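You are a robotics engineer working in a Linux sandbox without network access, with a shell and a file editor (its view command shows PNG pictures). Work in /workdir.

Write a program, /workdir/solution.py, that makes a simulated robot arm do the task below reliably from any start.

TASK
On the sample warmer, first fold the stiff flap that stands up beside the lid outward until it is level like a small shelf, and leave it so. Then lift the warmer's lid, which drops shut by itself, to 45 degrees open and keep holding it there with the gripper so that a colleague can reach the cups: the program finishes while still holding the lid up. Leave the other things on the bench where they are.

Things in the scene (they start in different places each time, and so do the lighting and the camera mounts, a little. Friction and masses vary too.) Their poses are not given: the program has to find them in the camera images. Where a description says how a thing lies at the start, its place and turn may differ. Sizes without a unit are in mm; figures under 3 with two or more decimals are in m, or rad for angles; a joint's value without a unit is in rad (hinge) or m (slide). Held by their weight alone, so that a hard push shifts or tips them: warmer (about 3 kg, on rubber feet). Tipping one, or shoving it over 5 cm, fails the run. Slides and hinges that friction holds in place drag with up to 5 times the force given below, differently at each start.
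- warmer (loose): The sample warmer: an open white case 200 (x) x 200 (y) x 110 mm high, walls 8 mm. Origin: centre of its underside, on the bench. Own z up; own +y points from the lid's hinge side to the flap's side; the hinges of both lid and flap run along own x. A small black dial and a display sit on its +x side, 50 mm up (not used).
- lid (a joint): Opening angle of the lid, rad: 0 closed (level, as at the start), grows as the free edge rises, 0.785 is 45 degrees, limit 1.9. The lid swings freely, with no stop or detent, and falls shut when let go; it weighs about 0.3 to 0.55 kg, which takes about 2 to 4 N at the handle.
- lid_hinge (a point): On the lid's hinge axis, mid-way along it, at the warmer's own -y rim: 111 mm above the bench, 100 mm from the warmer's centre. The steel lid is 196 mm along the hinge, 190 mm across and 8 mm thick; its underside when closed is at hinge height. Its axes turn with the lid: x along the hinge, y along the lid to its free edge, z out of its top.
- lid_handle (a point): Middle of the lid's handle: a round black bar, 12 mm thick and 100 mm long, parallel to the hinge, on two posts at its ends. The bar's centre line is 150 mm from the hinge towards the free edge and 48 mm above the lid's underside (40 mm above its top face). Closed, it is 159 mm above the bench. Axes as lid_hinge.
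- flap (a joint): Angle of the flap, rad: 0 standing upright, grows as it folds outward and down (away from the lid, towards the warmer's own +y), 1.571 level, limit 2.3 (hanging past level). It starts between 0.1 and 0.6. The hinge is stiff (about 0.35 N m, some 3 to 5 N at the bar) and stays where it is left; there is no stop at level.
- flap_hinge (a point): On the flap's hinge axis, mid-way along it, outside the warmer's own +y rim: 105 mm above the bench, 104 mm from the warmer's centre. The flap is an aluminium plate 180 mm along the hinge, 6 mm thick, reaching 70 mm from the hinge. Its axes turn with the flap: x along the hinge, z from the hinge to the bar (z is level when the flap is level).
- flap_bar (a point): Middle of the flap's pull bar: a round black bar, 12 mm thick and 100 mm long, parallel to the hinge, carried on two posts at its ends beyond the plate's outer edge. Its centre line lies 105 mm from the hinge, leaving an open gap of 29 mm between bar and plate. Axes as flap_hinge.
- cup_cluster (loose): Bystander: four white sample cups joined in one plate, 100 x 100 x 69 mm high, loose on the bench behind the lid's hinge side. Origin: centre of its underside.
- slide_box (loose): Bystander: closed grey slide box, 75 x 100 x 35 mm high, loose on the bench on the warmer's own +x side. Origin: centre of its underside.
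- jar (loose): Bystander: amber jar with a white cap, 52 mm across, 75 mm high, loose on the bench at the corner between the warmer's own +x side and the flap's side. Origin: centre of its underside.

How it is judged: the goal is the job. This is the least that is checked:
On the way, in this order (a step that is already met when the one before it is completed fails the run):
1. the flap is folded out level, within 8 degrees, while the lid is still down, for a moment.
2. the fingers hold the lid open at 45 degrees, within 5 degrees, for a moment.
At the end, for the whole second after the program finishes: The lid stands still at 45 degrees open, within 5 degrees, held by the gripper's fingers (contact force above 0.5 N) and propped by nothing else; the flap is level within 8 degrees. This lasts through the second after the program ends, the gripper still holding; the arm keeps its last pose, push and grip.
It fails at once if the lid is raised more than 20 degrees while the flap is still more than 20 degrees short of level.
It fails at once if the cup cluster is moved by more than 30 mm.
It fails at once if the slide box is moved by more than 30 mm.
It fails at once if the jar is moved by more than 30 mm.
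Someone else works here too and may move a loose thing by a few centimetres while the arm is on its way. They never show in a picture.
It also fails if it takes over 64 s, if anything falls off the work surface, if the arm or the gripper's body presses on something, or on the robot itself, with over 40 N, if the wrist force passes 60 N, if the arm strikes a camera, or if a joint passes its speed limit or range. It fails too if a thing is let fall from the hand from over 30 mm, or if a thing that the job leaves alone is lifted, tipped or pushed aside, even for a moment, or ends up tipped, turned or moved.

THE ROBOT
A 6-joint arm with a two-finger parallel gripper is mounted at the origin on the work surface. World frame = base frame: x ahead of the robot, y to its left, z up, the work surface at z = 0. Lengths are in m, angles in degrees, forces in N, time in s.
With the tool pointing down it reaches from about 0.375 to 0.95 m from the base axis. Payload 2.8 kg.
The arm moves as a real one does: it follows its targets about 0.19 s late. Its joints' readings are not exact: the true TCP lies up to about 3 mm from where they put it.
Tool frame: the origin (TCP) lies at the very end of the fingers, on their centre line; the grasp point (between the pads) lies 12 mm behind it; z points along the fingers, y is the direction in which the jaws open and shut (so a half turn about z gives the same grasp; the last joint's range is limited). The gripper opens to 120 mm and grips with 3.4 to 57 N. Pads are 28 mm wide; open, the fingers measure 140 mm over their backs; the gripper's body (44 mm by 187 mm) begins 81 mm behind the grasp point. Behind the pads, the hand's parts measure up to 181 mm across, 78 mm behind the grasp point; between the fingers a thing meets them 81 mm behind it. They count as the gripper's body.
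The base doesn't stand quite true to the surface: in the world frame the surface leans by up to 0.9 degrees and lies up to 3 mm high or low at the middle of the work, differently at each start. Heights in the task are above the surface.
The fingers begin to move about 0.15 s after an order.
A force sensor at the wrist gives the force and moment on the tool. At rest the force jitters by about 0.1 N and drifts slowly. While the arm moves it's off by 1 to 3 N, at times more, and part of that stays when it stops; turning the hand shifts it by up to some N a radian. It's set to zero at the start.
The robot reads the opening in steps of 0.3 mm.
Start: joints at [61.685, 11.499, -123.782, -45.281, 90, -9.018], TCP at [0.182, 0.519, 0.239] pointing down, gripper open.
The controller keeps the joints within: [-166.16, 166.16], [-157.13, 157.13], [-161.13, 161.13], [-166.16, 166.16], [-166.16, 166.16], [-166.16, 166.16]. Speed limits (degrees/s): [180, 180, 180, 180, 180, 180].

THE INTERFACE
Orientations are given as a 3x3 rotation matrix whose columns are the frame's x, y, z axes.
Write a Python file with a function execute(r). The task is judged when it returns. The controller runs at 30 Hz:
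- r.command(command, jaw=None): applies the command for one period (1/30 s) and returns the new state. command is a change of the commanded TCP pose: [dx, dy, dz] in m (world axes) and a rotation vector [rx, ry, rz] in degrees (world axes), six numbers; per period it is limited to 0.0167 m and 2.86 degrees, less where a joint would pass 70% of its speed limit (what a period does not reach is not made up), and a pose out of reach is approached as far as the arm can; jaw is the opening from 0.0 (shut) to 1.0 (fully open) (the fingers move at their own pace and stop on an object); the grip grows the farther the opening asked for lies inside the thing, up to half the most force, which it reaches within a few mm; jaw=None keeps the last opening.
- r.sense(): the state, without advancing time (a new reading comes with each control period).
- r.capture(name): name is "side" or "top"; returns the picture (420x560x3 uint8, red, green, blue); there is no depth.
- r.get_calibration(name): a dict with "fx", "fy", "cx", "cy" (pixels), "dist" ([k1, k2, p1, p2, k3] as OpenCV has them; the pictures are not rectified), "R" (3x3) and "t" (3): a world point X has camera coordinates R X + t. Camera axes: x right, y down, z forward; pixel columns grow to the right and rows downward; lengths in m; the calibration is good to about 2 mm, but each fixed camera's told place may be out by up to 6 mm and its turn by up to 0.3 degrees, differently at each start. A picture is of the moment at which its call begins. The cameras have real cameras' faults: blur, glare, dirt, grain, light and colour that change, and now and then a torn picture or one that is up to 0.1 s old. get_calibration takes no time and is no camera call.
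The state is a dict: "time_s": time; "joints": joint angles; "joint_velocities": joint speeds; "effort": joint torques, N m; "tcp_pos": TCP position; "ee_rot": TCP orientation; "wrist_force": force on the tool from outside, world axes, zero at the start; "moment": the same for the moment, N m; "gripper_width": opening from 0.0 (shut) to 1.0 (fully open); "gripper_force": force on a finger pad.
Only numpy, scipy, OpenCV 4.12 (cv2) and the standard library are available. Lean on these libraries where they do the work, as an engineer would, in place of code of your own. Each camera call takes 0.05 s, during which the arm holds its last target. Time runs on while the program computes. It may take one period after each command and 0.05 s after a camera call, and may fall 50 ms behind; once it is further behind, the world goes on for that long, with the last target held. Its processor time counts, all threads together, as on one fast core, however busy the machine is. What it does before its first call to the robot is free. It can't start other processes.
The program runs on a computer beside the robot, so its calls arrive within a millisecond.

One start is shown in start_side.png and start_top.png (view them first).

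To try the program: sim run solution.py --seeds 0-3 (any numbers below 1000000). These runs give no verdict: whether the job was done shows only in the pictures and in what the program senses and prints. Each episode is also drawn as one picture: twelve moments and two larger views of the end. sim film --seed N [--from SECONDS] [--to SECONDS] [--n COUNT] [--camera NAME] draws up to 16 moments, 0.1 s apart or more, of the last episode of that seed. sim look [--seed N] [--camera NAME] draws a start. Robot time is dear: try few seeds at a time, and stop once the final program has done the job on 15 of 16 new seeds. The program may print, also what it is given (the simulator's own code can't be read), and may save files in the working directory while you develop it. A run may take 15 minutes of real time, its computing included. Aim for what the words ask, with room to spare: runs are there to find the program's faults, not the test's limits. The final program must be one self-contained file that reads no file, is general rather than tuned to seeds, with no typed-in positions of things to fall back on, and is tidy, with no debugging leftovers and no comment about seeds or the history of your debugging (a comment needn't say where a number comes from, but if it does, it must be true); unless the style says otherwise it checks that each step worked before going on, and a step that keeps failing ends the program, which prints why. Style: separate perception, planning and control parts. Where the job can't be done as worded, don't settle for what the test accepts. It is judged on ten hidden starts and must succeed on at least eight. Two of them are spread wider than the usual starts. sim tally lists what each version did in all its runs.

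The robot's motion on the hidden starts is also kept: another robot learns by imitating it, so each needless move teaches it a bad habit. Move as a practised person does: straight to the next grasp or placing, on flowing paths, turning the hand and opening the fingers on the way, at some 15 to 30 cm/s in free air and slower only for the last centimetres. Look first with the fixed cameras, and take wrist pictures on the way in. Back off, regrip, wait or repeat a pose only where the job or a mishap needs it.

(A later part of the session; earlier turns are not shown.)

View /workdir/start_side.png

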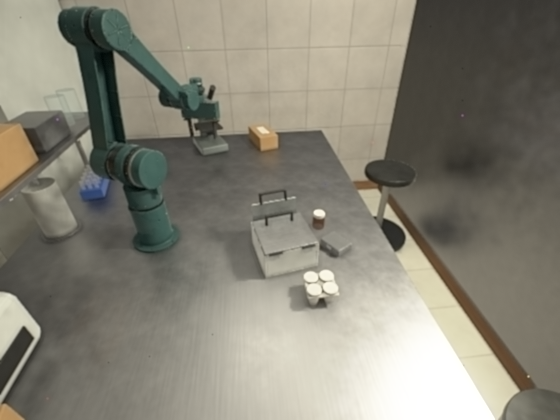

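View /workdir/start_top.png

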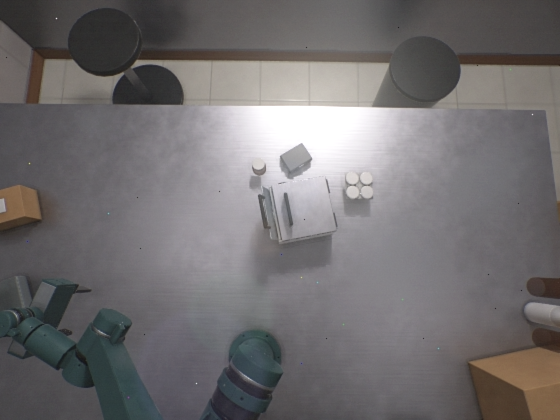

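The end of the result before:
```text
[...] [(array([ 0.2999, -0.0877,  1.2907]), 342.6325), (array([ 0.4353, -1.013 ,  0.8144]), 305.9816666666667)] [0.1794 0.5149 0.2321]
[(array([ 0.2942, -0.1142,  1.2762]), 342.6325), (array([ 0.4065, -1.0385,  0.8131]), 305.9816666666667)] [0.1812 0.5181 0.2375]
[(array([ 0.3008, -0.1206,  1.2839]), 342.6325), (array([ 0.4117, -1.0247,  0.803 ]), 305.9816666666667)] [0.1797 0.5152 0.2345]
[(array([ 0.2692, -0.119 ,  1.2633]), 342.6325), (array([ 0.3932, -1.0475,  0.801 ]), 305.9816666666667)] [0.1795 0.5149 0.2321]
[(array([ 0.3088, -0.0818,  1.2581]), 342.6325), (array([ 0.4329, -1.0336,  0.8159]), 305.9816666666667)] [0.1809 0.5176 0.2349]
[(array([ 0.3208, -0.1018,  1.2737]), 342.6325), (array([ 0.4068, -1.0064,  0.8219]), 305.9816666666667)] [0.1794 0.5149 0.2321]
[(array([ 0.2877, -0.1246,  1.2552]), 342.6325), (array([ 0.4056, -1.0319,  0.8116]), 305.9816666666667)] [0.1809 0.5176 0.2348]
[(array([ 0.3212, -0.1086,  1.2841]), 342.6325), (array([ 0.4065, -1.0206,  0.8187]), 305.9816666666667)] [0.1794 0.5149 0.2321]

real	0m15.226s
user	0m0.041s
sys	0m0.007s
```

```bash
cd /workdir; cat > perc.py <<'E'
from dataclasses import dataclass, replace

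import cv2
import numpy as np
from scipy.optimize import least_squares
from scipy.spatial.transform import Rotation

# ----------------------------------------------------------------------------
# The warmer (m and rad, in its own frame)
# ----------------------------------------------------------------------------

LID_HINGE = np.array([0.0, -0.100, 0.111])
LID_HANDLE = np.array([0.0, 0.150, 0.048])      # from the lid's hinge, lid shut
FLAP_HINGE = np.array([0.0, 0.104, 0.105])
FLAP_BAR = np.array([0.0, 0.0, 0.105])          # from the flap's hinge, flap upright
BAR_THICKNESS = 0.012

# The black rods by which the warmer is recognised: (part, one end, other end).
RODS = [(part, np.array([s * a[0], *a[1:]]), np.array([s * b[0], *b[1:]]))
        for s in (-1, 1)
        for part, a, b in (
            ("case", (0.046, -0.100, 0.111), (0.084, -0.100, 0.111)),   # hinge knuckle
            ("lid", (0.004, 0.150, 0.048), (0.042, 0.150, 0.048)),      # half of the handle
            ("lid", (0.045, 0.150, 0.014), (0.045, 0.150, 0.036)),      # its post
            ("flap", (0.004, 0.0, 0.105), (0.042, 0.0, 0.105)),         # half of the bar
            ("flap", (0.045, 0.0, 0.075), (0.045, 0.0, 0.095)))]        # its post


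def rot_x(angle):
    c, s = np.cos(angle), np.sin(angle)
    return np.array([[1, 0, 0], [0, c, -s], [0, s, c]])


def rot_z(angle):
    c, s = np.cos(angle), np.sin(angle)
    return np.array([[c, -s, 0], [s, c, 0], [0, 0, 1]])


@dataclass(frozen=True)
class Warmer:
    """Where the warmer stands and how its two joints are set."""
    origin: np.ndarray
    yaw: float
    flap: float
    lid: float = 0.0

    def point(self, part, p):
        """World position of point(s) p given in the frame of "case", "lid" or "flap"."""
        if part == "lid":
            p = LID_HINGE + p @ rot_x(self.lid).T
        elif part == "flap":
            p = FLAP_HINGE + p @ rot_x(-self.flap).T
        return self.origin + p @ rot_z(self.yaw).T

    def rods(self):
        """World end points of the black rods, shape (rods, 2, 3)."""
        return np.array([self.point(part, np.array([a, b])) for part, a, b in RODS])


# ----------------------------------------------------------------------------
# Perception
# ----------------------------------------------------------------------------

class View:
    """One picture with its camera's calibration."""

    def __init__(self, picture, calibration):
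        self.cal = calibration
        grey = cv2.cvtColor(picture, cv2.COLOR_RGB2GRAY).astype(np.float32)
        self.shade = np.log(cv2.GaussianBlur(grey, (0, 0), 0.7) + 12)
        thin_dark = cv2.morphologyEx(self.shade, cv2.MORPH_BLACKHAT, np.ones((7, 7), np.uint8))
        thin_dark = np.minimum(thin_dark, 0.5)
        self.darkness = cv2.GaussianBlur(thin_dark, (0, 0), 1.2) - cv2.blur(thin_dark, (15, 15))

    def project(self, points):
        """Pixel coordinates (..., 2) of world points (..., 3)."""
        c = self.cal
        q = points @ np.asarray(c["R"], points.dtype).T + np.asarray(c["t"], points.dtype)
        x, y = q[..., 0] / q[..., 2], q[..., 1] / q[..., 2]
        k1, k2, p1, p2, k3 = map(float, c["dist"])
        r2 = x * x + y * y
        radial = 1 + r2 * (k1 + r2 * (k2 + r2 * k3))
        u = x * radial + 2 * p1 * x * y + p2 * (r2 + 2 * x * x)
        v = y * radial + 2 * p2 * x * y + p1 * (r2 + 2 * y * y)
        return np.stack([c["fx"] * u + c["cx"], c["fy"] * v + c["cy"]], axis=-1)

    @staticmethod
    def sample(image, pixels):
        return cv2.remap(image, pixels.astype(np.float32), None, cv2.INTER_LINEAR,
                         borderMode=cv2.BORDER_REPLICATE)

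    def find_rods(self, warmer, reach):
        """Look up to `reach` pixels to either side of each expected rod for a dark line.

        Returns a pixel on each line, the line's normal, and its contrast (0: not seen).
        """
        step, flank = 0.25, 12
        ends = self.project(warmer.rods())
        along = ends[:, 1] - ends[:, 0]
        length = np.linalg.norm(along, axis=1) + 1e-9
        normal = along[:, ::-1] * [-1, 1] / length[:, None]
        n = round(reach / step) + flank
        across = np.arange(-n, n + 1) * step
        centres = ends[:, :1] + np.linspace(0, 1, 9)[:, None] * along[:, None]
        pixels = centres[:, :, None] + across[:, None] * normal[:, None, None]
        profile = self.sample(self.shade, pixels.reshape(-1, len(across), 2))
        profile = profile.reshape(len(ends), -1, len(across)).mean(axis=1)
        left, middle, right = profile[:, :-2 * flank], profile[:, flank:-flank], profile[:, 2 * flank:]
        depth = np.sqrt(np.maximum(left - middle, 0) * np.maximum(right - middle, 0))
        offset = across[flank + depth.argmax(axis=1)]
        contrast = np.where(length > 2.0, depth.max(axis=1), 0.0)
        return ends.mean(axis=1) + offset[:, None] * normal, normal, contrast


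def search(views, centre, half_size, yaws, flaps, lid=0.0, count=1):
    """The `count` poses on a grid whose rods cover the most thin dark lines in the views."""
    cell, margin = 0.005, 46
    nx, ny = (round(h / cell) for h in half_size)
    gx, gy = np.meshgrid(np.arange(-nx - margin, nx + margin + 1),
                         np.arange(-ny - margin, ny + margin + 1), indexing="ij")
    plane = (centre + cell * np.stack([gx, gy, 0 * gx], axis=-1)).astype(np.float32)
    layers = {}

    def evidence(pose, rods):
        ends = pose.rods()[rods]
        points = np.concatenate([ends[:, 0], ends.mean(axis=1), ends[:, 1]])
        total = np.zeros((2 * nx + 1, 2 * ny + 1), np.float32)
        for i, j, k in (np.rint(points / cell).astype(int) + [margin, margin, 0]).tolist():
            if k not in layers:
                level = plane + np.float32([0, 0, k * cell])
                layers[k] = sum(v.sample(v.darkness, v.project(level)) for v in views)
            total += layers[k][i:i + 2 * nx + 1, j:j + 2 * ny + 1]
        return total

    on_flap = np.array([part == "flap" for part, _, _ in RODS])
    found = []
    for yaw in yaws:
        poses = [Warmer(np.zeros(3), yaw, flap, lid) for flap in flaps]
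        score = evidence(poses[0], ~on_flap) + np.array([evidence(p, on_flap) for p in poses])
        f, i, j = np.unravel_index(score.argmax(), score.shape)
        found.append((score[f, i, j], replace(poses[f], origin=centre + cell * np.array([i - nx, j - ny, 0]))))
    found.sort(key=lambda item: -item[0])
    return [pose for _, pose in found[:count]]


def refine(views, guess):
    """Fit place, turn and flap angle to the rods seen, allowing each camera a small error."""
    def pose(p):
        return replace(guess, origin=np.array([p[0], p[1], 0.0]), yaw=p[2], flap=p[3])

    def residuals(p, lines):
        middles = pose(p).rods().mean(axis=1)
        shifts = p[4:].reshape(-1, 2)
        misses = [((v.project(middles) + shift - pixel) * normal).sum(axis=1) * np.clip(contrast / 0.2, 0, 1) ** 2 / 0.4
                  for v, shift, (pixel, normal, contrast) in zip(views, shifts, lines)]
        return np.concatenate([*misses, p[4:] / 1.5, (p[:4] - start[:4]) / [0.05, 0.05, 0.3, 0.5]])

    start = p = np.array([*guess.origin[:2], guess.yaw, guess.flap] + [0.0, 0.0] * len(views))
    for reach in (4.0, 3.0):
        lines = [v.find_rods(pose(p), reach) for v in views]
        fit = least_squares(residuals, p, args=(lines,), loss="soft_l1", x_scale="jac", max_nfev=6)
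        p = fit.x
    contrast = np.array([c for _, _, c in lines])
    miss = fit.fun[:contrast.size].reshape(contrast.shape)
    return pose(p), (contrast > 0.1) & (np.abs(miss) < 2.5), p[4:], contrast, miss
E
cat > tp.py <<'E'
import pickle,glob,time
from perc import *
np.set_printoptions(precision=2,suppress=True,linewidth=200)
cv2.setNumThreads(1)
tiles=[];M=[]
for f in sorted(glob.glob('data/g*')):
  d=pickle.load(open(f,'rb'))
  for im in d['im'][:2]:
    t=time.time()
    V=[View(im[c],d['cal'][c]) for c in('top','side')];t0=time.time()
    c=search(V,np.array([.6,0,0]),(.3,.4),np.radians(np.arange(-180,180,6)),[.1,.23,.35,.48,.6],count=1);t1=time.time()
    w,seen,sh,con,miss=refine(V,c[0]);t2=time.time()
    print(f,w.origin*1e3,'%.1f %.3f'%(np.degrees(w.yaw),w.flap),seen.sum(1),sh,np.diff([t,t0,t1,t2])*1e3);M.append(miss*.4)
  for v,cn,s in zip(V,('top','side'),sh.reshape(2,2)):
    u=v.project(w.point('case',np.array([0,.03,.12]))).astype(int)-50
    T=cv2.resize(im[cn][u[1]:u[1]+100,u[0]:u[0]+100,::-1],None,fx=4,fy=4,interpolation=cv2.INTER_CUBIC)
    for a,b in ((v.project(w.rods())+s-u+.5)*4).astype(int): cv2.line(T,tuple(a.tolist()),tuple(b.tolist()),(0,255,0),1)
    tiles.append(T)
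print(np.mean(M,0),np.std(M,0),con,sep='\n')
cv2.imwrite('z.png',np.vstack([np.hstack(tiles[i:i+4]) for i in range(0,20,4)]))
E
python3 tp.py
```

View /workdir/z.png

```text
data/g_012111.pkl [ 466.56 -118.4     0.  ] 4.4 0.132 [6 6] [ 0.57 -0.29  0.1  -1.42] [ 21.58 183.55  19.76]
data/g_012111.pkl [ 466.25 -118.9     0.  ] 4.3 0.130 [6 6] [ 0.43 -0.27  0.11 -1.55] [  5.51 115.46  19.17]
data/g_090767.pkl [490.2  -72.66   0.  ] 0.2 0.303 [7 7] [-0.94 -0.45 -0.   -0.97] [  6.2  131.22  17.77]
data/g_090767.pkl [490.2  -72.66   0.  ] 0.2 0.303 [7 7] [-0.94 -0.45 -0.   -0.97] [  5.29 115.67  17.05]
data/g_126156.pkl [457.08  -6.     0.  ] 2.9 0.244 [7 8] [-0.06 -0.22  0.37  0.69] [  4.34 115.77  18.63]
data/g_126156.pkl [456.77  -6.16   0.  ] 2.8 0.240 [7 7] [-0.09 -0.2   0.39  0.66] [  4.79 106.94  18.55]
data/g_146548.pkl [514.56 -48.2    0.  ] 12.3 0.569 [7 7] [-0.7  -0.78 -0.1  -0.49] [  4.1  109.32  17.97]
data/g_146548.pkl [514.55 -48.2    0.  ] 12.3 0.569 [7 7] [-0.7  -0.78 -0.1  -0.49] [  5.69 114.79  18.27]
data/g_147949.pkl [ 448.8  -261.04    0.  ] 12.6 0.254 [6 7] [ 0.34 -0.31  0.39  0.98] [  5.47 117.75  15.93]
data/g_147949.pkl [ 448.63 -261.01    0.  ] 12.5 0.257 [6 7] [ 0.35 -0.31  0.38  1.01] [  5.36 109.16  17.36]
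data/g_423333.pkl [ 515.02 -103.75    0.  ] -36.6 0.614 [6 9] [-0.45 -0.69 -0.4  -1.3 ] [  4.52 106.66  18.4 ]
data/g_423333.pkl [ 515.02 -103.75    0.  ] -36.6 0.614 [6 9] [-0.45 -0.69 -0.4  -1.3 ] [  4.82 106.29  18.51]
data/g_443531.pkl [486.28  74.77   0.  ] 12.9 0.172 [7 8] [-1.18  0.15  0.93  1.07] [  4.13 110.73  19.58]
data/g_443531.pkl [486.28  74.77   0.  ] 12.9 0.172 [7 8] [-1.18  0.15  0.93  1.07] [  4.93 110.13  19.47]
data/g_484820.pkl [ 540.45 -105.41    0.  ] 25.8 0.274 [6 9] [-0.06 -0.66 -0.08 -0.36] [  5.11 113.8   19.43]
data/g_484820.pkl [ 540.34 -105.38    0.  ] 25.8 0.273 [6 9] [-0.06 -0.66 -0.08 -0.36] [  5.43 106.32  19.41]
data/g_531391.pkl [ 456.82 -155.22    0.  ] -21.7 0.611 [7 8] [-1.85 -0.38  0.29 -1.79] [  5.23 109.8   19.26]
data/g_531391.pkl [ 456.92 -154.23    0.  ] -21.6 0.607 [7 7] [-1.53 -0.34  0.29 -1.64] [  5.57 111.93  18.55]
data/g_949199.pkl [562.8  -99.91   0.  ] 3.4 0.589 [6 8] [-0.41 -0.24  0.37  0.44] [  4.17 104.01  27.29]
data/g_949199.pkl [562.92 -99.27   0.  ] 3.5 0.589 [6 8] [-0.21 -0.24  0.32  0.54] [  4.37 110.96  19.55]
[[ 0.54 -0.43  0.    0.01  0.63 -0.35  0.43  0.    0.06 -0.76]
 [ 0.11  0.06  0.92 -0.11  1.02  0.01 -0.04 -1.11  0.13 -1.26]]
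[[0.23 0.15 0.   0.1  0.94 0.18 0.13 0.   0.07 1.43]
 [0.15 0.19 0.14 0.2  0.27 0.26 0.24 0.24 0.24 0.24]]
[[0.48 0.71 0.   0.74 0.86 0.51 0.73 0.   0.71 0.83]
 [0.35 0.43 0.5  0.1  0.22 0.47 0.49 0.51 0.2  0.18]]
```

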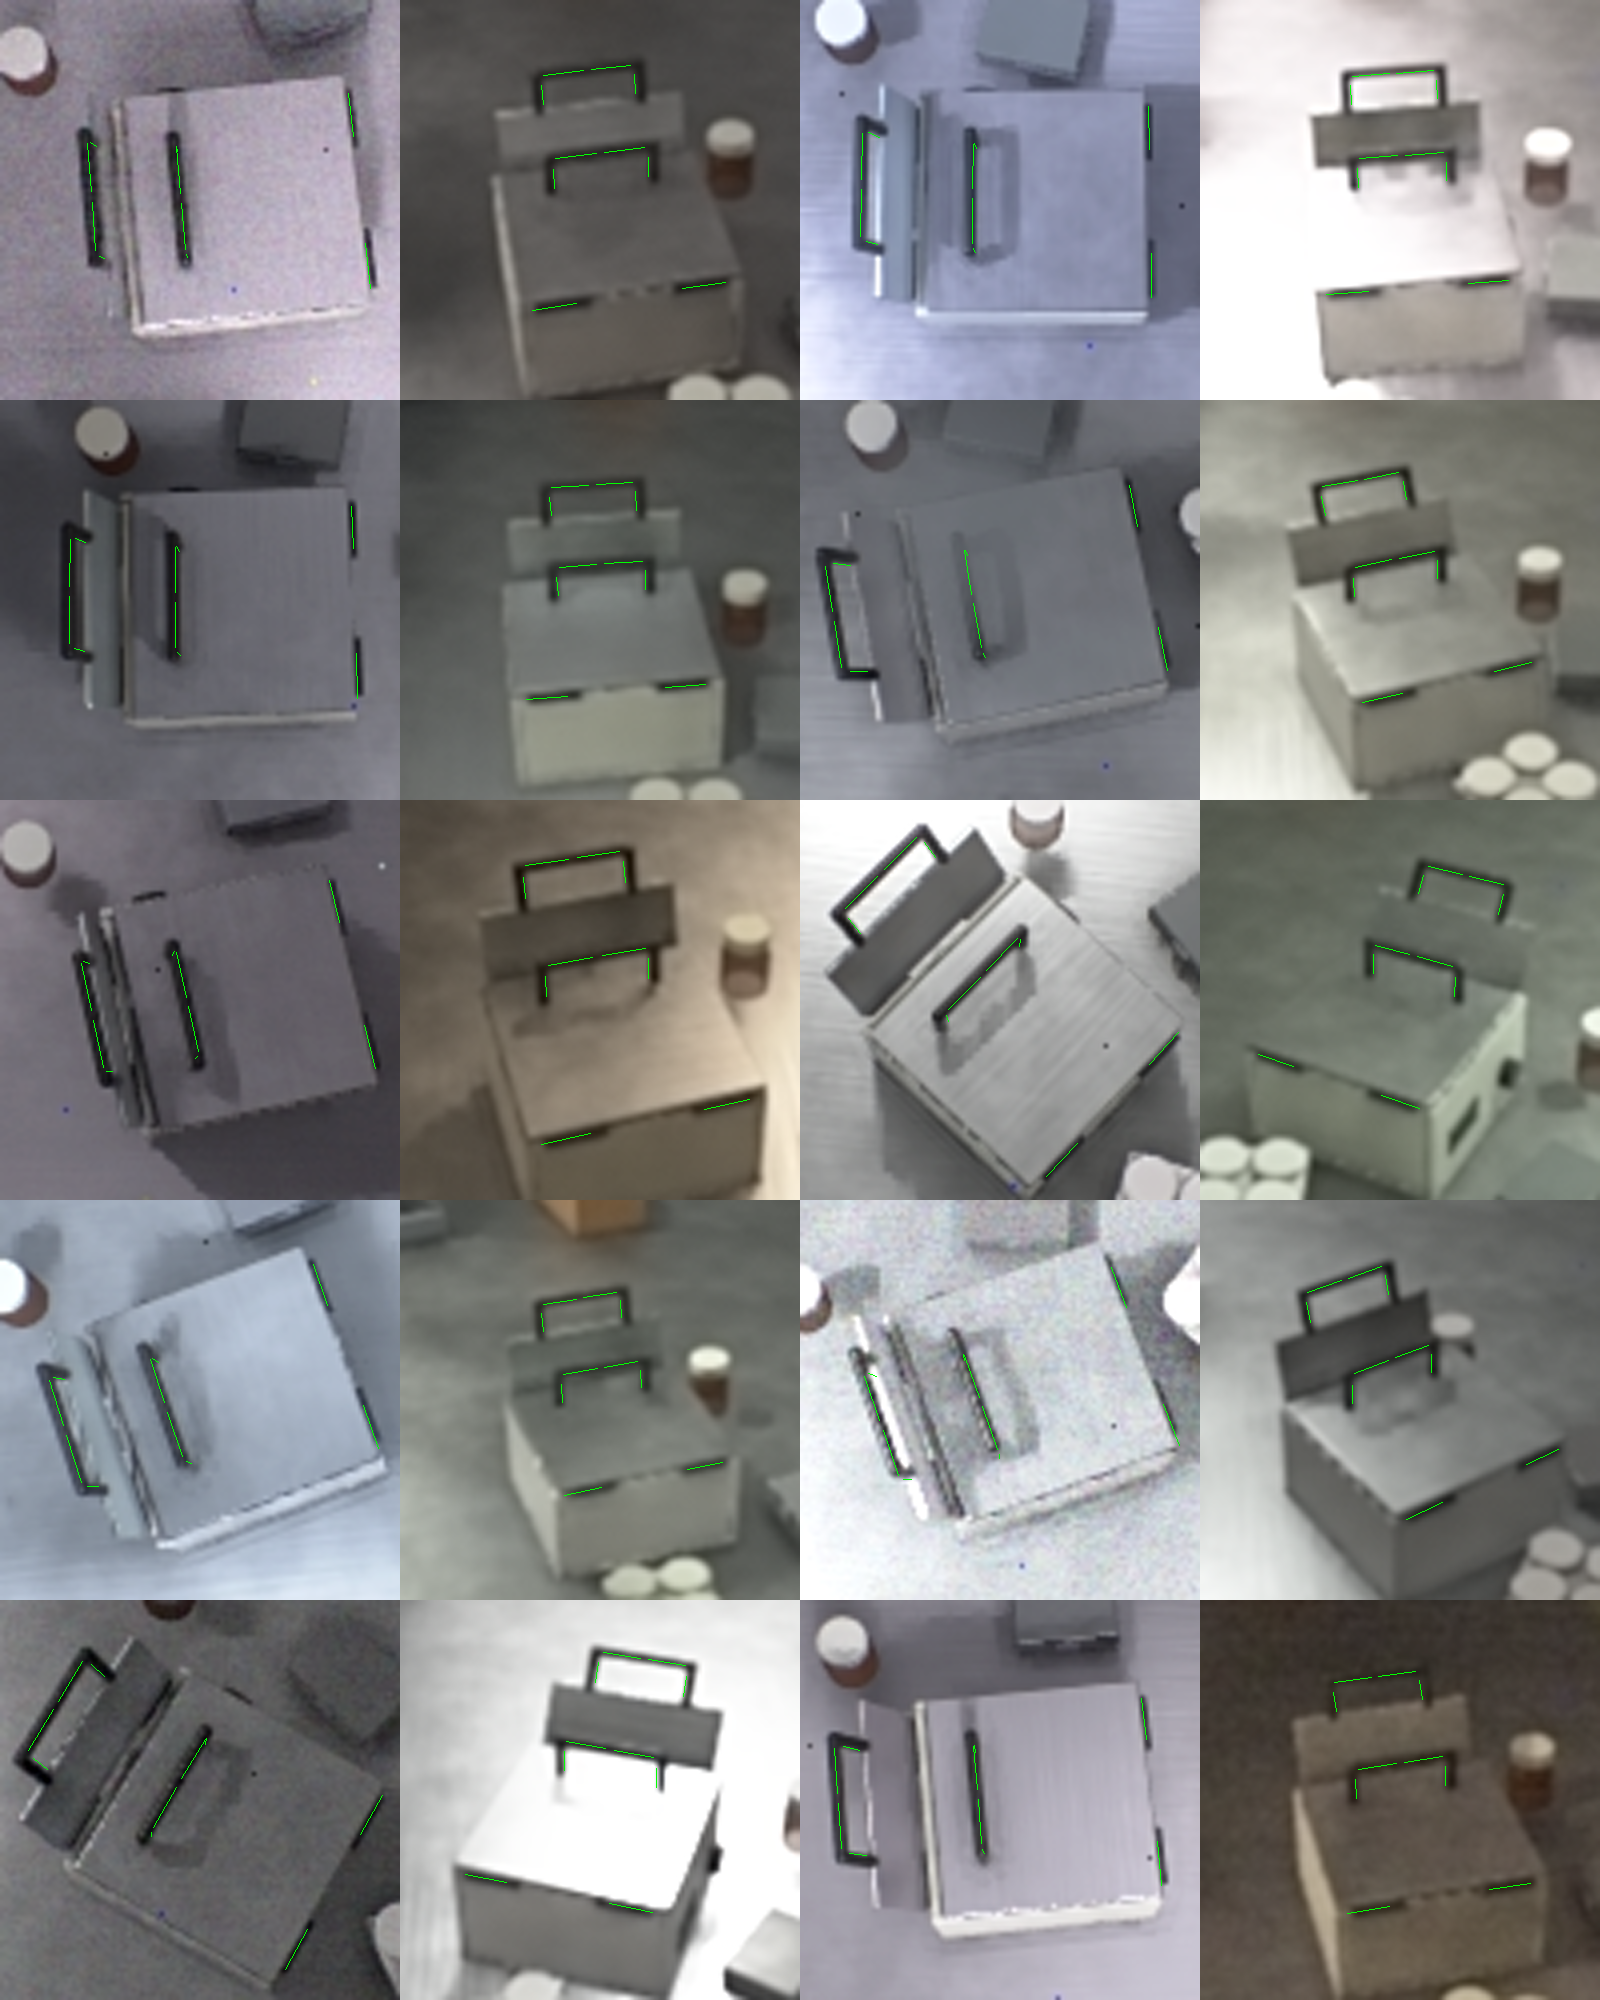

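```bash
cd /workdir; sed -i 's/(0.046, -0.100, 0.111), (0.084, -0.100, 0.111)/(0.044, -0.103, 0.111), (0.080, -0.103, 0.111)/; s/(0.045, 0.150/(0.050, 0.150/g; s/(0.045, 0.0, /(0.050, 0.0, /g; s/(0.004, 0.150, 0.048)/(0.018, 0.150, 0.048)/; s/(0.004, 0.0, 0.105)/(0.018, 0.0, 0.105)/' perc.py; python3 tp.py | tail -8
cat > ctl0.py <<'E'

DT=1/30
def hand_rot(w,lean):
    return rot_z(w.yaw)@rot_x(-lean)@np.diag([1.,-1,-1])
def smooth(u):
    u=np.clip(u,0,1);return u*u*(3-2*u)
class Arm:
    def __init__(s,r):
        s.r=r;s.state=r.sense();s.pos=np.array(s.state['tcp_pos']);s.rot=np.array(s.state['ee_rot'])
    def step(s,p,R,jaw=None):
        d=p-s.pos;d*=min(1,.016/(np.linalg.norm(d)+1e-9))
        v=Rotation.from_matrix(R@s.rot.T).as_rotvec();v*=min(1,.048/(np.linalg.norm(v)+1e-9))
        s.pos=s.pos+d;s.rot=Rotation.from_rotvec(v).as_matrix()@s.rot
        s.state=s.r.command([*d,*np.degrees(v)],None if jaw is None else jaw/.12)
    @property
    def t(s):return s.r.sense()['time_s']
def execute(r):
    a=Arm(r)
    V=[View(r.capture(c),r.get_calibration(c)) for c in('top','side')]
    w=refine(V,search(V,np.array([.6,0,0]),(.3,.4),np.radians(np.arange(-180,180,6)),[.1,.23,.35,.48,.6])[0])[0];print(w)
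    def shots():
        r.capture('top');r.capture('side')
    def bez(P,R,T,jaw,looks=()):
        t0=a.t;R0=a.rot;v=Rotation.from_matrix(R@R0.T).as_rotvec();looks=list(looks);u=0
        while u<1:
            u=smooth((a.t+DT-t0)/T)
            a.step(sum(k*p for k,p in zip(((1-u)**3,3*u*(1-u)**2,3*u*u*(1-u),u**3),P)),Rotation.from_rotvec(v*smooth(u/.9)).as_matrix()@R0,jaw)
            if looks and u>looks[0][0]: r.capture(looks.pop(0)[1])
    def hold(n,jaw=None):
        for _ in range(n):a.step(a.pos,a.rot,jaw)
    def arc(part,p,a1,l0,l1,T):
        a0=getattr(w,part);off=np.zeros(3)
        for i in range(int(T*30)+15):
            u=smooth((i+1)/(T*30));ww=replace(w,**{part:a0+(a1-a0)*u});R=hand_rot(w,l0+(l1-l0)*u)
            b=ww.point(part,p);rad=b-ww.point(part,0*p);rad/=np.linalg.norm(rad)
            f=(a.state['wrist_force']-f0)@rad;off+=rad*(f-np.clip(f,-3,3))*.001*DT
            a.step(b+off+R[:,2]*.015,R)
    l0=w.flap*.7;R=hand_rot(w,l0);g=w.point('flap',FLAP_BAR)+R[:,2]*.015
    bez([a.pos,a.pos+(g-a.pos)*.4+[0,0,.07],g-R[:,2]*.14,g],R,3.,.05,[(.5,'top'),(.55,'side'),(.85,'top'),(.87,'side')])
    hold(20);shots();f0=a.state['wrist_force'].copy()
    for j in np.linspace(.05,0,30):hold(1,j)
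    hold(10)
    arc('flap',FLAP_BAR,np.pi/2,l0,.75,2.2);shots();w=replace(w,flap=np.pi/2)
    hold(12,.04)
    R=hand_rot(w,.5);g=w.point('lid',LID_HANDLE)+R[:,2]*.015
    bez([a.pos,a.pos-a.rot[:,2]*.11,g-R[:,2]*.13,g],R,2.,.044,[(.3,'top'),(.35,'side'),(.75,'top'),(.8,'side')])
    hold(15);f0=a.state['wrist_force'].copy()
    for j in np.linspace(.044,0,30):hold(1,j)
    hold(10)
    arc('lid',LID_HANDLE,np.pi/4,.5,.5-np.pi/4,2.);shots()
E
cat > logwrap.py <<'E'


_execute=execute
def execute(r):
    import pickle
    L={'cal':{c:r.get_calibration(c) for c in('top','side')},'im':[],'st':[r.sense()],'cmd':[[0]*6],'jaw':[1]}
    class P:
        sense=staticmethod(r.sense);get_calibration=staticmethod(r.get_calibration)
        def command(s,c,jaw=None):
            x=r.command(c,jaw);L['st'].append(x);L['cmd'].append(list(c));L['jaw'].append(L['jaw'][-1] if jaw is None else jaw);return x
        def capture(s,n):
            t=r.sense()['time_s'];x=r.capture(n);L['im'].append((t,n,x));return x
    p=P()
    try:_execute(p)
    finally:
        p.capture('top');p.capture('side')
        tag='%06d'%(abs(L['cal']['top']['t'][0])*1e7%1e6)
        pickle.dump(L,open(f'/workdir/data/r_{tag}.pkl','wb'));print('log',tag)
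E
cat > show.py <<'E'
import pickle,sys,numpy as np
np.set_printoptions(precision=1,suppress=True,linewidth=200,sign=' ',floatmode='fixed')
L=pickle.load(open(f'data/r_{sys.argv[1]}.pkl','rb'));k=int(sys.argv[2]);a,b=(map(float,sys.argv[3:5]) if len(sys.argv)>3 else (0,99))
c=L['st'][0]['tcp_pos']+np.cumsum(np.array(L['cmd'])[:,:3],0)
for i in range(0,len(c),k):
  s=L['st'][i]
  if a<=s['time_s']<=b:print('%.2f'%s['time_s'],s['tcp_pos']*1e3,(c[i]-s['tcp_pos'])*1e3,'F',s['wrist_force'],'j %.1f %.1f %.1f'%(L['jaw'][i]*120,s['gripper_width']*120,s['gripper_force']))
E
cat perc.py ctl0.py logwrap.py > dev.py; sim run dev.py --seeds 4; python3 show.py 949199 3; python3 -c "import matplotlib"
```

```text
data/g_949199.pkl [566.05 -93.96   0.  ] 3.7 0.569 [ 8 10] [0.85 0.31 0.39 1.12] [  6.16 114.78  19.45]
data/g_949199.pkl [566.52 -94.4    0.  ] 3.9 0.567 [ 8 10] [0.73 0.3  0.27 1.1 ] [  5.04 105.91  18.86]
[[-0.02  0.02  0.    0.01 -0.06  0.05 -0.09  0.    0.06  0.07]
 [-0.16  0.21 -0.12 -0.11 -0.01  0.09 -0.24  0.19  0.02 -0.04]]
[[0.18 0.11 0.   0.14 0.07 0.09 0.12 0.   0.1  0.11]
 [0.18 0.15 0.13 0.17 0.12 0.26 0.24 0.19 0.26 0.15]]
[[0.52 0.73 0.   0.75 0.87 0.51 0.75 0.   0.68 0.78]
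 [0.42 0.44 0.51 0.1  0.21 0.47 0.49 0.5  0.21 0.17]]
seed 4: ran (16.52 s, 0.28 s of it while the program computed)
  peaks (forces smoothed over 0.04 s; joint_speed as a share of its limit): {'wrist_N': 19.72, 'joint_speed': 0.19}
  printed:
    Warmer(origin=array([ 0.56605207, -0.09395817,  0.        ]), yaw=np.float64(0.06403722420881433), flap=np.float64(0.5687076506700581), lid=0.0)
    log 949199
seed 4 drawn, picture: /workdir/pics/film_11_4.png
1 run
0.00 [ 179.3  514.6  231.7] [ 0.0  0.0  0.0] F [ 0.0  0.0  0.0] j 120.0 120.0 0.0
0.48 [ 179.3  514.8  231.9] [ 1.4 -1.9  0.3] F [ 0.2  0.5  0.2] j 50.0 120.0 0.0
0.58 [ 179.5  515.0  232.3] [ 5.6 -7.3  1.3] F [-0.1  0.7  0.7] j 50.0 113.7 0.0
0.68 [ 182.8  514.0  235.0] [  9.3 -14.7   0.8] F [-0.2  0.8  1.4] j 50.0 88.9 0.0
0.78 [ 189.3  509.9  240.0] [ 12.4 -21.9  -1.2] F [ 0.3  1.1  0.6] j 50.0 61.0 0.0
0.88 [ 197.6  501.0  243.6] [ 16.3 -27.2  -1.3] F [ 0.1  1.8  0.3] j 50.0 51.2 0.0
0.98 [ 208.2  488.2  246.7] [ 20.1 -31.2  -0.4] F [-0.2 -0.3  0.3] j 50.0 50.1 0.0
1.08 [ 221.3  473.5  250.6] [ 23.7 -35.6  -0.1] F [ 0.7  2.1  3.0] j 50.0 50.1 0.0
1.18 [ 236.4  456.3  254.7] [ 27.3 -39.5   0.2] F [-1.0  1.9  0.7] j 50.0 50.1 0.0
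1.28 [ 253.5  436.9  259.1] [ 30.6 -43.1   0.2] F [-0.5  1.4  0.5] j 50.0 50.1 0.0
1.38 [ 272.7  415.6  263.5] [ 33.3 -46.1  -0.2] F [ 1.4  2.0 -1.9] j 50.0 50.1 0.0
1.48 [ 293.4  392.5  267.9] [ 35.5 -48.5  -0.9] F [ 1.2  0.1 -4.7] j 50.0 50.1 0.0
1.58 [ 315.4  368.2  271.8] [ 37.1 -50.3  -2.0] F [ 0.4 -0.9 -0.2] j 50.0 50.1 0.0
1.68 [ 338.2  342.7  275.0] [ 38.1 -51.2  -3.2] F [-0.4  0.5  0.9] j 50.0 50.1 0.0
1.78 [ 359.7  315.4  275.2] [ 40.3 -50.1  -2.4] F [ 1.9 -0.8  0.1] j 50.0 50.1 0.0
1.88 [ 381.6  288.5  277.3] [ 41.3 -48.8  -4.8] F [ 1.9  0.7  0.9] j 50.0 50.1 0.0
2.08 [ 422.7  243.2  279.8] [ 31.9 -39.4 -10.4] F [ 1.2 -0.1  2.7] j 50.0 50.1 0.0
2.18 [ 439.3  222.8  277.7] [ 44.4 -52.9 -14.2] F [-1.2  1.6  2.5] j 50.0 50.1 0.0
2.28 [ 462.1  195.9  273.5] [ 38.1 -45.9 -15.7] F [-0.2  0.1  0.4] j 50.0 50.1 0.0
2.38 [ 483.0  171.5  268.3] [ 31.3 -39.3 -17.5] F [ 1.7 -0.5 -0.9] j 50.0 50.1 0.0
2.48 [ 499.8  150.8  262.0] [ 26.4 -34.3 -19.3] F [ 0.5 -0.9  1.0] j 50.0 50.1 0.0
2.58 [ 513.7  133.0  254.9] [ 22.0 -30.0 -21.0] F [ 0.4 -0.4  0.5] j 50.0 50.1 0.0
2.68 [ 525.0  117.8  246.7] [ 17.9 -26.1 -22.2] F [ 0.3  1.1  2.1] j 50.0 50.1 0.0
2.88 [ 541.7   95.7  230.6] [ 10.2 -20.5 -24.8] F [-0.5  1.3  1.2] j 50.0 50.1 0.0
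2.98 [ 548.8   86.9  222.1] [  5.3 -17.4 -24.7] F [ 0.3  2.3 -0.0] j 50.0 50.1 0.0
3.08 [ 554.9   79.5  214.2] [  0.4 -14.1 -24.1] F [ 0.7  0.9 -0.3] j 50.0 50.1 0.0
3.18 [ 557.4   73.8  205.9] [ -1.4 -11.2 -21.4] F [ 1.6  0.7  1.1] j 50.0 50.1 0.0
3.28 [ 558.5   69.8  198.5] [ -2.4  -8.8 -17.6] F [ 1.3  0.9  1.1] j 50.0 50.1 0.0
3.38 [ 558.5   67.2  192.2] [ -2.4  -6.7 -12.6] F [ 1.4  1.3  0.4] j 50.0 50.1 0.0
3.48 [ 558.6   65.8  188.7] [-2.4 -5.4 -9.0] F [ 0.5  1.2  0.2] j 50.0 50.1 0.0
3.58 [ 558.8   65.4  187.5] [-2.6 -4.9 -7.9] F [ 0.5  1.1  0.8] j 50.0 50.1 0.0
3.68 [ 558.8   65.2  187.1] [-2.7 -4.8 -7.5] F [ 0.4  0.9  0.4] j 50.0 50.1 0.0
3.78 [ 558.8   65.1  186.8] [-2.6 -4.7 -7.2] F [ 0.3  0.9  0.4] j 50.0 50.1 0.0
3.88 [ 558.7   65.1  186.7] [-2.6 -4.6 -7.0] F [-0.1  0.9  0.3] j 50.0 50.1 0.0
3.98 [ 558.7   65.0  186.6] [-2.5 -4.6 -6.9] F [ 0.2  0.8  0.6] j 50.0 50.1 0.0
4.18 [ 558.6   64.9  186.4] [-2.5 -4.5 -6.8] F [ 0.2  0.8  0.6] j 50.0 50.1 0.0
4.28 [ 558.6   64.9  186.4] [-2.5 -4.5 -6.8] F [ 0.5  0.8  0.4] j 44.8 50.1 0.0
4.38 [ 558.6   64.9  186.4] [-2.4 -4.5 -6.8] F [ 0.1  1.0  0.4] j 39.7 48.4 0.0
4.48 [ 558.6   64.9  186.4] [-2.5 -4.4 -6.8] F [ 0.1  0.8  0.5] j 34.5 43.7 0.0
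4.58 [ 558.6   64.9  186.4] [-2.5 -4.5 -6.8] F [ 0.2  0.8  0.5] j 29.3 38.6 0.0
4.68 [ 558.6   64.9  186.4] [-2.4 -4.5 -6.7] F [ 0.4  0.7  0.3] j 24.1 33.4 0.0
4.78 [ 558.6   64.9  186.4] [-2.5 -4.5 -6.8] F [ 0.1  0.9  0.6] j 19.0 28.2 0.0
4.88 [ 558.6   64.9  186.4] [-2.5 -4.5 -6.7] F [ 0.0  0.8  0.5] j 13.8 23.0 0.0
4.98 [ 558.8   63.1  187.1] [-2.7 -2.6 -7.4] F [-1.2 -3.4  2.0] j 8.6 17.8 2.0
5.08 [ 558.7   62.7  187.0] [-2.6 -2.2 -7.3] F [-0.0 -3.3  0.3] j 3.4 12.7 2.1
5.18 [ 558.7   62.7  186.8] [-2.5 -2.3 -7.2] F [ 0.5 -3.5 -0.5] j 0.0 11.5 28.5
5.28 [ 558.7   62.7  186.8] [-2.5 -2.3 -7.2] F [ 0.3 -3.5 -0.2] j 0.0 11.5 28.5
5.38 [ 558.7   62.7  186.8] [-2.5 -2.3 -7.2] F [ 0.4 -3.4 -0.2] j 0.0 11.5 28.5
5.48 [ 558.7   62.7  186.8] [-2.6 -2.3 -7.2] F [ 0.4 -3.4 -0.1] j 0.0 11.5 28.5
5.58 [ 558.7   62.7  186.8] [-2.6 -1.8 -7.5] F [ 0.6 -3.3  0.1] j 0.0 11.5 28.5
5.68 [ 558.7   62.8  186.8] [-2.7 -0.4 -8.4] F [-0.8 -2.9  1.8] j 0.0 11.5 28.5
5.78 [ 558.8   63.3  186.3] [-2.9  1.4 -9.5] F [-5.0  0.7  8.7] j 0.0 11.5 28.5
5.88 [ 558.6   64.4  185.4] [ -3.0   3.4 -10.5] F [-3.8  1.1  9.5] j 0.0 11.5 28.5
5.98 [ 558.4   66.2  184.0] [ -2.9   5.3 -11.6] F [ 1.0  0.2  9.2] j 0.0 11.5 28.5
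6.08 [ 558.2   68.5  182.2] [ -3.0   6.9 -13.0] F [ 2.0 -0.3  9.3] j 0.0 11.5 28.5
6.18 [ 557.9   71.6  179.4] [ -3.0   7.9 -14.2] F [ 2.9 -2.7  5.7] j 0.0 11.5 28.5
6.28 [ 557.6   75.3  175.8] [ -2.9   8.2 -15.2] F [ 0.5 -2.6  5.9] j 0.0 11.5 28.5
6.38 [ 557.3   79.5  171.6] [ -2.9   7.9 -16.2] F [ 1.0 -2.0  6.5] j 0.0 11.5 28.5
6.48 [ 557.0   83.4  166.8] [ -2.8   7.7 -17.0] F [-1.4 -2.0  6.6] j 0.0 11.5 28.5
6.58 [ 556.7   87.5  161.4] [ -2.7   6.9 -17.6] F [-0.9 -1.3  5.5] j 0.0 11.5 28.5
6.68 [ 556.4   91.1  155.6] [ -2.6   6.2 -18.0] F [-2.2 -1.4  6.7] j 0.0 11.5 28.5
6.78 [ 556.1   94.4  149.5] [ -2.5   5.4 -18.1] F [-1.3 -1.4  4.2] j 0.0 11.5 28.5
6.88 [ 555.9   97.3  143.3] [ -2.4   4.4 -18.1] F [-0.6 -0.5  5.8] j 0.0 11.5 28.5
6.98 [ 555.7   99.7  137.0] [ -2.3   3.5 -17.8] F [ 0.8 -1.3  6.2] j 0.0 11.5 28.5
7.08 [ 555.6  101.6  130.8] [ -2.2   2.6 -17.3] F [-1.5 -0.7  5.2] j 0.0 11.5 28.5
7.18 [ 555.4  103.1  124.8] [ -2.1   1.7 -16.5] F [-1.3 -1.0  6.4] j 0.0 11.5 28.5
7.28 [ 555.3  104.1  119.2] [ -2.1   1.1 -15.4] F [-0.7 -0.6  6.6] j 0.0 11.5 28.5
7.38 [ 555.3  104.8  114.3] [ -2.0   0.5 -14.1] F [-1.5 -1.4  5.9] j 0.0 11.5 28.5
7.48 [ 555.2  105.2  109.9] [ -1.9   0.1 -12.6] F [-1.8 -0.7  6.7] j 0.0 11.5 28.5
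7.58 [ 555.2  105.3  106.5] [ -1.9  -0.1 -10.9] F [-1.6 -0.7  5.9] j 0.0 11.5 28.5
7.68 [ 555.1  105.4  103.9] [-1.9 -0.2 -8.9] F [-0.8 -0.1  6.2] j 0.0 11.5 28.5
7.78 [ 555.1  105.4  102.4] [-1.8 -0.1 -7.4] F [-0.9 -0.7  5.9] j 0.0 11.5 28.5
7.88 [ 555.1  105.3  101.8] [-1.8 -0.1 -6.8] F [-0.5 -0.5  6.1] j 0.0 11.5 28.5
7.98 [ 555.1  105.3  101.7] [-1.9 -0.1 -6.7] F [-1.3 -0.0  6.0] j 0.0 11.5 28.5
8.08 [ 555.2  105.3  101.7] [-1.9 -0.1 -6.7] F [-1.4 -0.4  6.0] j 0.0 11.5 28.5
8.18 [ 555.1  105.3  101.7] [-1.9 -0.1 -6.6] F [-1.4 -0.3  5.9] j 0.0 11.5 28.5
8.38 [ 555.1  105.3  101.6] [-1.9 -0.1 -6.6] F [-1.2 -0.4  5.9] j 40.0 11.5 28.5
8.48 [ 554.7  106.1  100.5] [-1.4 -0.9 -5.5] F [-0.2  1.5 -0.4] j 40.0 17.6 0.0
8.58 [ 554.2  106.8  100.1] [-1.0 -1.6 -5.0] F [-0.3  0.4 -0.3] j 40.0 36.3 0.0
8.68 [ 555.0  108.1  100.6] [-1.7 -2.9 -5.6] F [ 0.5  0.8  0.4] j 40.0 39.4 0.0
8.78 [ 555.0  108.9  100.6] [-1.9 -2.0 -3.8] F [ 0.5  1.0  0.6] j 44.0 40.0 0.0
8.88 [ 554.6  109.8  100.3] [-1.7  1.1  1.5] F [ 0.3  0.8  0.8] j 44.0 42.6 0.0
8.98 [ 553.0  111.9  101.0] [-0.4  4.3  8.7] F [ 0.5  0.8 -1.2] j 44.0 43.7 0.0
9.08 [ 554.1  116.6  108.7] [-1.8  4.4 11.4] F [ 0.4  0.5  1.7] j 44.0 44.0 0.0
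9.18 [ 554.6  121.9  118.6] [-2.5  1.9 13.7] F [-0.9  1.9  1.2] j 44.0 44.0 0.0
9.28 [ 554.4  125.8  129.4] [-2.2 -2.7 16.3] F [ 1.8  0.7 -0.5] j 44.0 44.0 0.0
9.38 [ 554.3  127.9  142.2] [-1.9 -9.6 17.3] F [ 0.3  0.6  0.5] j 44.0 44.0 0.0
9.58 [ 558.5  125.9  170.6] [ -4.6 -30.6  13.6] F [ 0.5  1.7  2.0] j 44.0 44.0 0.0
9.68 [ 557.1  115.7  181.1] [ -2.1 -37.3  12.3] F [-0.5  1.1  1.5] j 44.0 44.0 0.0
9.78 [ 558.1   99.7  193.2] [ -1.8 -40.6   6.1] F [ 0.5  0.5  2.6] j 44.0 44.0 0.0
9.88 [ 559.6   81.8  202.3] [ -2.1 -43.0  -0.9] F [-2.0 -0.1  2.1] j 44.0 44.0 0.0
9.98 [ 561.0   62.5  207.3] [ -2.2 -43.6  -7.8] F [-0.5 -1.6  2.5] j 44.0 44.0 0.0
10.13 [ 563.0   32.8  207.8] [ -2.5 -40.7 -17.7] F [ 0.5  0.3  0.6] j 44.0 44.0 0.0
10.28 [ 566.7    8.9  206.9] [ -4.8 -37.7 -31.6] F [ 0.5  1.1  1.0] j 44.0 44.0 0.0
10.38 [567.6  -8.2 197.0] [ -5.1 -30.6 -32.6] F [ 0.5  1.1 -0.8] j 44.0 44.0 0.0
10.48 [568.3 -21.6 186.0] [ -5.3 -24.1 -31.1] F [-0.6  0.4 -0.7] j 44.0 44.0 0.0
10.58 [569.0 -31.3 175.6] [ -5.7 -18.6 -27.3] F [ 0.7 -0.0 -1.3] j 44.0 44.0 0.0
10.68 [569.3 -37.8 166.9] [ -5.9 -13.4 -21.1] F [-0.5 -0.0  0.7] j 44.0 44.0 0.0
10.78 [569.0 -41.8 160.8] [ -5.7  -9.4 -14.9] F [ 0.0  0.0 -0.6] j 44.0 44.0 0.0
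10.88 [567.7 -44.1 156.6] [ -4.4  -7.1 -10.8] F [-0.6  0.6  0.4] j 44.0 44.0 0.0
10.98 [567.1 -45.3 155.0] [-3.8 -5.9 -9.1] F [ 0.6  1.3  0.4] j 44.0 44.0 0.0
11.08 [566.6 -46.0 154.0] [-3.3 -5.2 -8.2] F [ 0.2  1.1  0.8] j 44.0 44.0 0.0
11.18 [566.3 -46.4 153.4] [-3.0 -4.8 -7.6] F [ 0.3  0.5  0.4] j 44.0 44.0 0.0
11.28 [566.1 -46.6 153.0] [-2.7 -4.6 -7.2] F [ 0.0  0.7  0.5] j 41.0 44.0 0.0
11.38 [565.9 -46.7 152.8] [-2.6 -4.6 -7.0] F [-0.2  1.1  0.6] j 36.4 43.5 0.0
11.48 [565.8 -46.7 152.7] [-2.5 -4.5 -6.9] F [ 0.4  1.1  0.3] j 31.9 40.0 0.0
11.58 [565.8 -46.8 152.7] [-2.5 -4.4 -6.9] F [ 0.1  0.9  0.5] j 27.3 35.4 0.0
11.68 [565.8 -46.8 152.6] [-2.5 -4.4 -6.8] F [ 0.2  0.9  0.6] j 22.8 31.1 0.0
11.78 [565.8 -46.8 152.6] [-2.5 -4.4 -6.8] F [ 0.2  0.8  0.5] j 18.2 26.5 0.0
11.88 [565.9 -48.1 153.4] [-2.6 -3.1 -7.5] F [-1.1 -3.7  2.2] j 13.7 21.9 1.9
11.98 [566.0 -50.1 154.4] [-2.7 -1.2 -8.5] F [-0.6 -7.6  4.3] j 9.1 17.3 4.3
12.08 [566.2 -52.0 155.4] [-2.9  0.7 -9.5] F [ -2.0 -11.3   6.8] j 4.6 13.0 6.6
12.18 [566.2 -52.4 155.6] [-2.9  1.2 -9.8] F [ -2.8 -10.9   8.1] j 0.0 11.5 28.4
12.28 [566.2 -52.4 155.6] [-2.9  1.2 -9.8] F [ -3.0 -10.5   8.0] j 0.0 11.5 28.4
12.38 [566.2 -52.5 155.6] [-2.9  1.2 -9.8] F [ -2.9 -10.7   8.1] j 0.0 11.5 28.4
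12.48 [566.2 -52.4 155.6] [-2.9  1.2 -9.8] F [ -3.0 -10.4   7.8] j 0.0 11.5 28.4
12.58 [566.3 -52.4 155.7] [-2.9  0.8 -9.6] F [ -2.8 -10.7   7.8] j 0.0 11.5 28.4
12.68 [566.2 -52.5 155.6] [-2.8 -0.1 -7.8] F [-3.7 -8.4  9.5] j 0.0 11.5 28.4
12.78 [566.3 -52.5 155.5] [-2.9 -1.0 -4.5] F [-10.5  -2.3  18.3] j 0.0 11.5 28.4
12.88 [566.3 -52.4 155.6] [-2.7 -2.4 -0.2] F [-3.8 -5.3  6.3] j 0.0 11.5 28.4
12.98 [565.7 -51.8 155.9] [-2.0 -5.1  4.8] F [ 6.9 -6.0 -4.1] j 0.0 11.5 28.5
13.08 [565.3 -52.4 159.7] [-1.5 -7.3  7.0] F [ 7.0 -3.4 -4.0] j 0.0 11.5 28.5
13.18 [564.9 -53.8 164.7] [-0.8 -9.1  8.6] F [10.3 -1.8 -3.2] j 0.0 11.5 28.5
13.28 [564.2 -55.4 169.6] [  0.1 -11.2  10.8] F [ 7.9  2.1 -1.7] j 0.0 11.5 28.6
13.38 [564.4 -58.2 176.1] [  0.1 -12.6  11.5] F [ 5.8  3.1 -1.8] j 0.0 11.5 28.5
13.48 [564.8 -61.5 183.0] [  0.1 -14.0  11.7] F [ 5.3  2.8 -0.3] j 0.0 11.5 28.5
13.58 [565.1 -65.2 190.0] [  0.1 -15.4  11.7] F [ 4.8  4.0 -1.0] j 0.0 11.5 28.5
13.68 [565.5 -69.5 196.9] [  0.0 -16.6  11.3] F [ 2.8  6.1  1.5] j 0.0 11.5 28.5
13.78 [565.9 -74.1 203.6] [ -0.0 -17.6  10.6] F [ 2.6  5.2  2.1] j 0.0 11.5 28.5
13.88 [566.4 -79.1 210.0] [ -0.1 -18.2   9.7] F [ 2.7  6.3  2.1] j 0.0 11.5 28.5
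13.98 [566.8 -84.2 215.9] [ -0.2 -18.4   8.7] F [ 0.5  8.8  6.6] j 0.0 11.5 28.5
14.08 [567.3 -89.3 221.3] [ -0.4 -17.9   7.7] F [  1.7  10.1   4.8] j 0.0 11.5 28.5
14.18 [567.7 -94.3 226.2] [ -0.6 -16.9   6.5] F [ 0.3  7.3  6.8] j 0.0 11.5 28.5
14.28 [568.1 -99.2 230.4] [ -0.7 -15.3   5.1] F [-0.4  6.5  5.1] j 0.0 11.5 28.5
14.38 [ 568.4 -103.4  233.9] [ -0.9 -13.3   3.5] F [ 0.6  5.8  5.8] j 0.0 11.5 28.5
14.48 [ 568.7 -106.8  236.4] [ -1.1 -10.9   2.0] F [ 1.8  4.4  6.0] j 0.0 11.5 28.5
14.58 [ 568.8 -109.0  238.1] [-1.2 -8.6  0.7] F [ 4.1  4.3  3.3] j 0.0 11.5 28.5
14.68 [ 568.8 -110.8  239.3] [-1.3 -6.8 -0.5] F [ 5.5  2.8 -0.5] j 0.0 11.5 28.5
14.78 [ 568.8 -111.1  239.5] [-1.3 -6.5 -0.8] F [ 7.1  1.9 -1.8] j 0.0 11.5 28.5
14.88 [ 568.9 -111.2  239.6] [-1.3 -6.4 -0.8] F [ 7.6  2.0 -2.1] j 0.0 11.5 28.5
14.98 [ 568.9 -111.2  239.6] [-1.3 -6.4 -0.9] F [ 7.8  1.8 -2.2] j 0.0 11.5 28.5
Traceback (most recent call last):
  File "<string>", line 1, in <module>
    import matplotlib
ModuleNotFoundError: No module named 'matplotlib'
```

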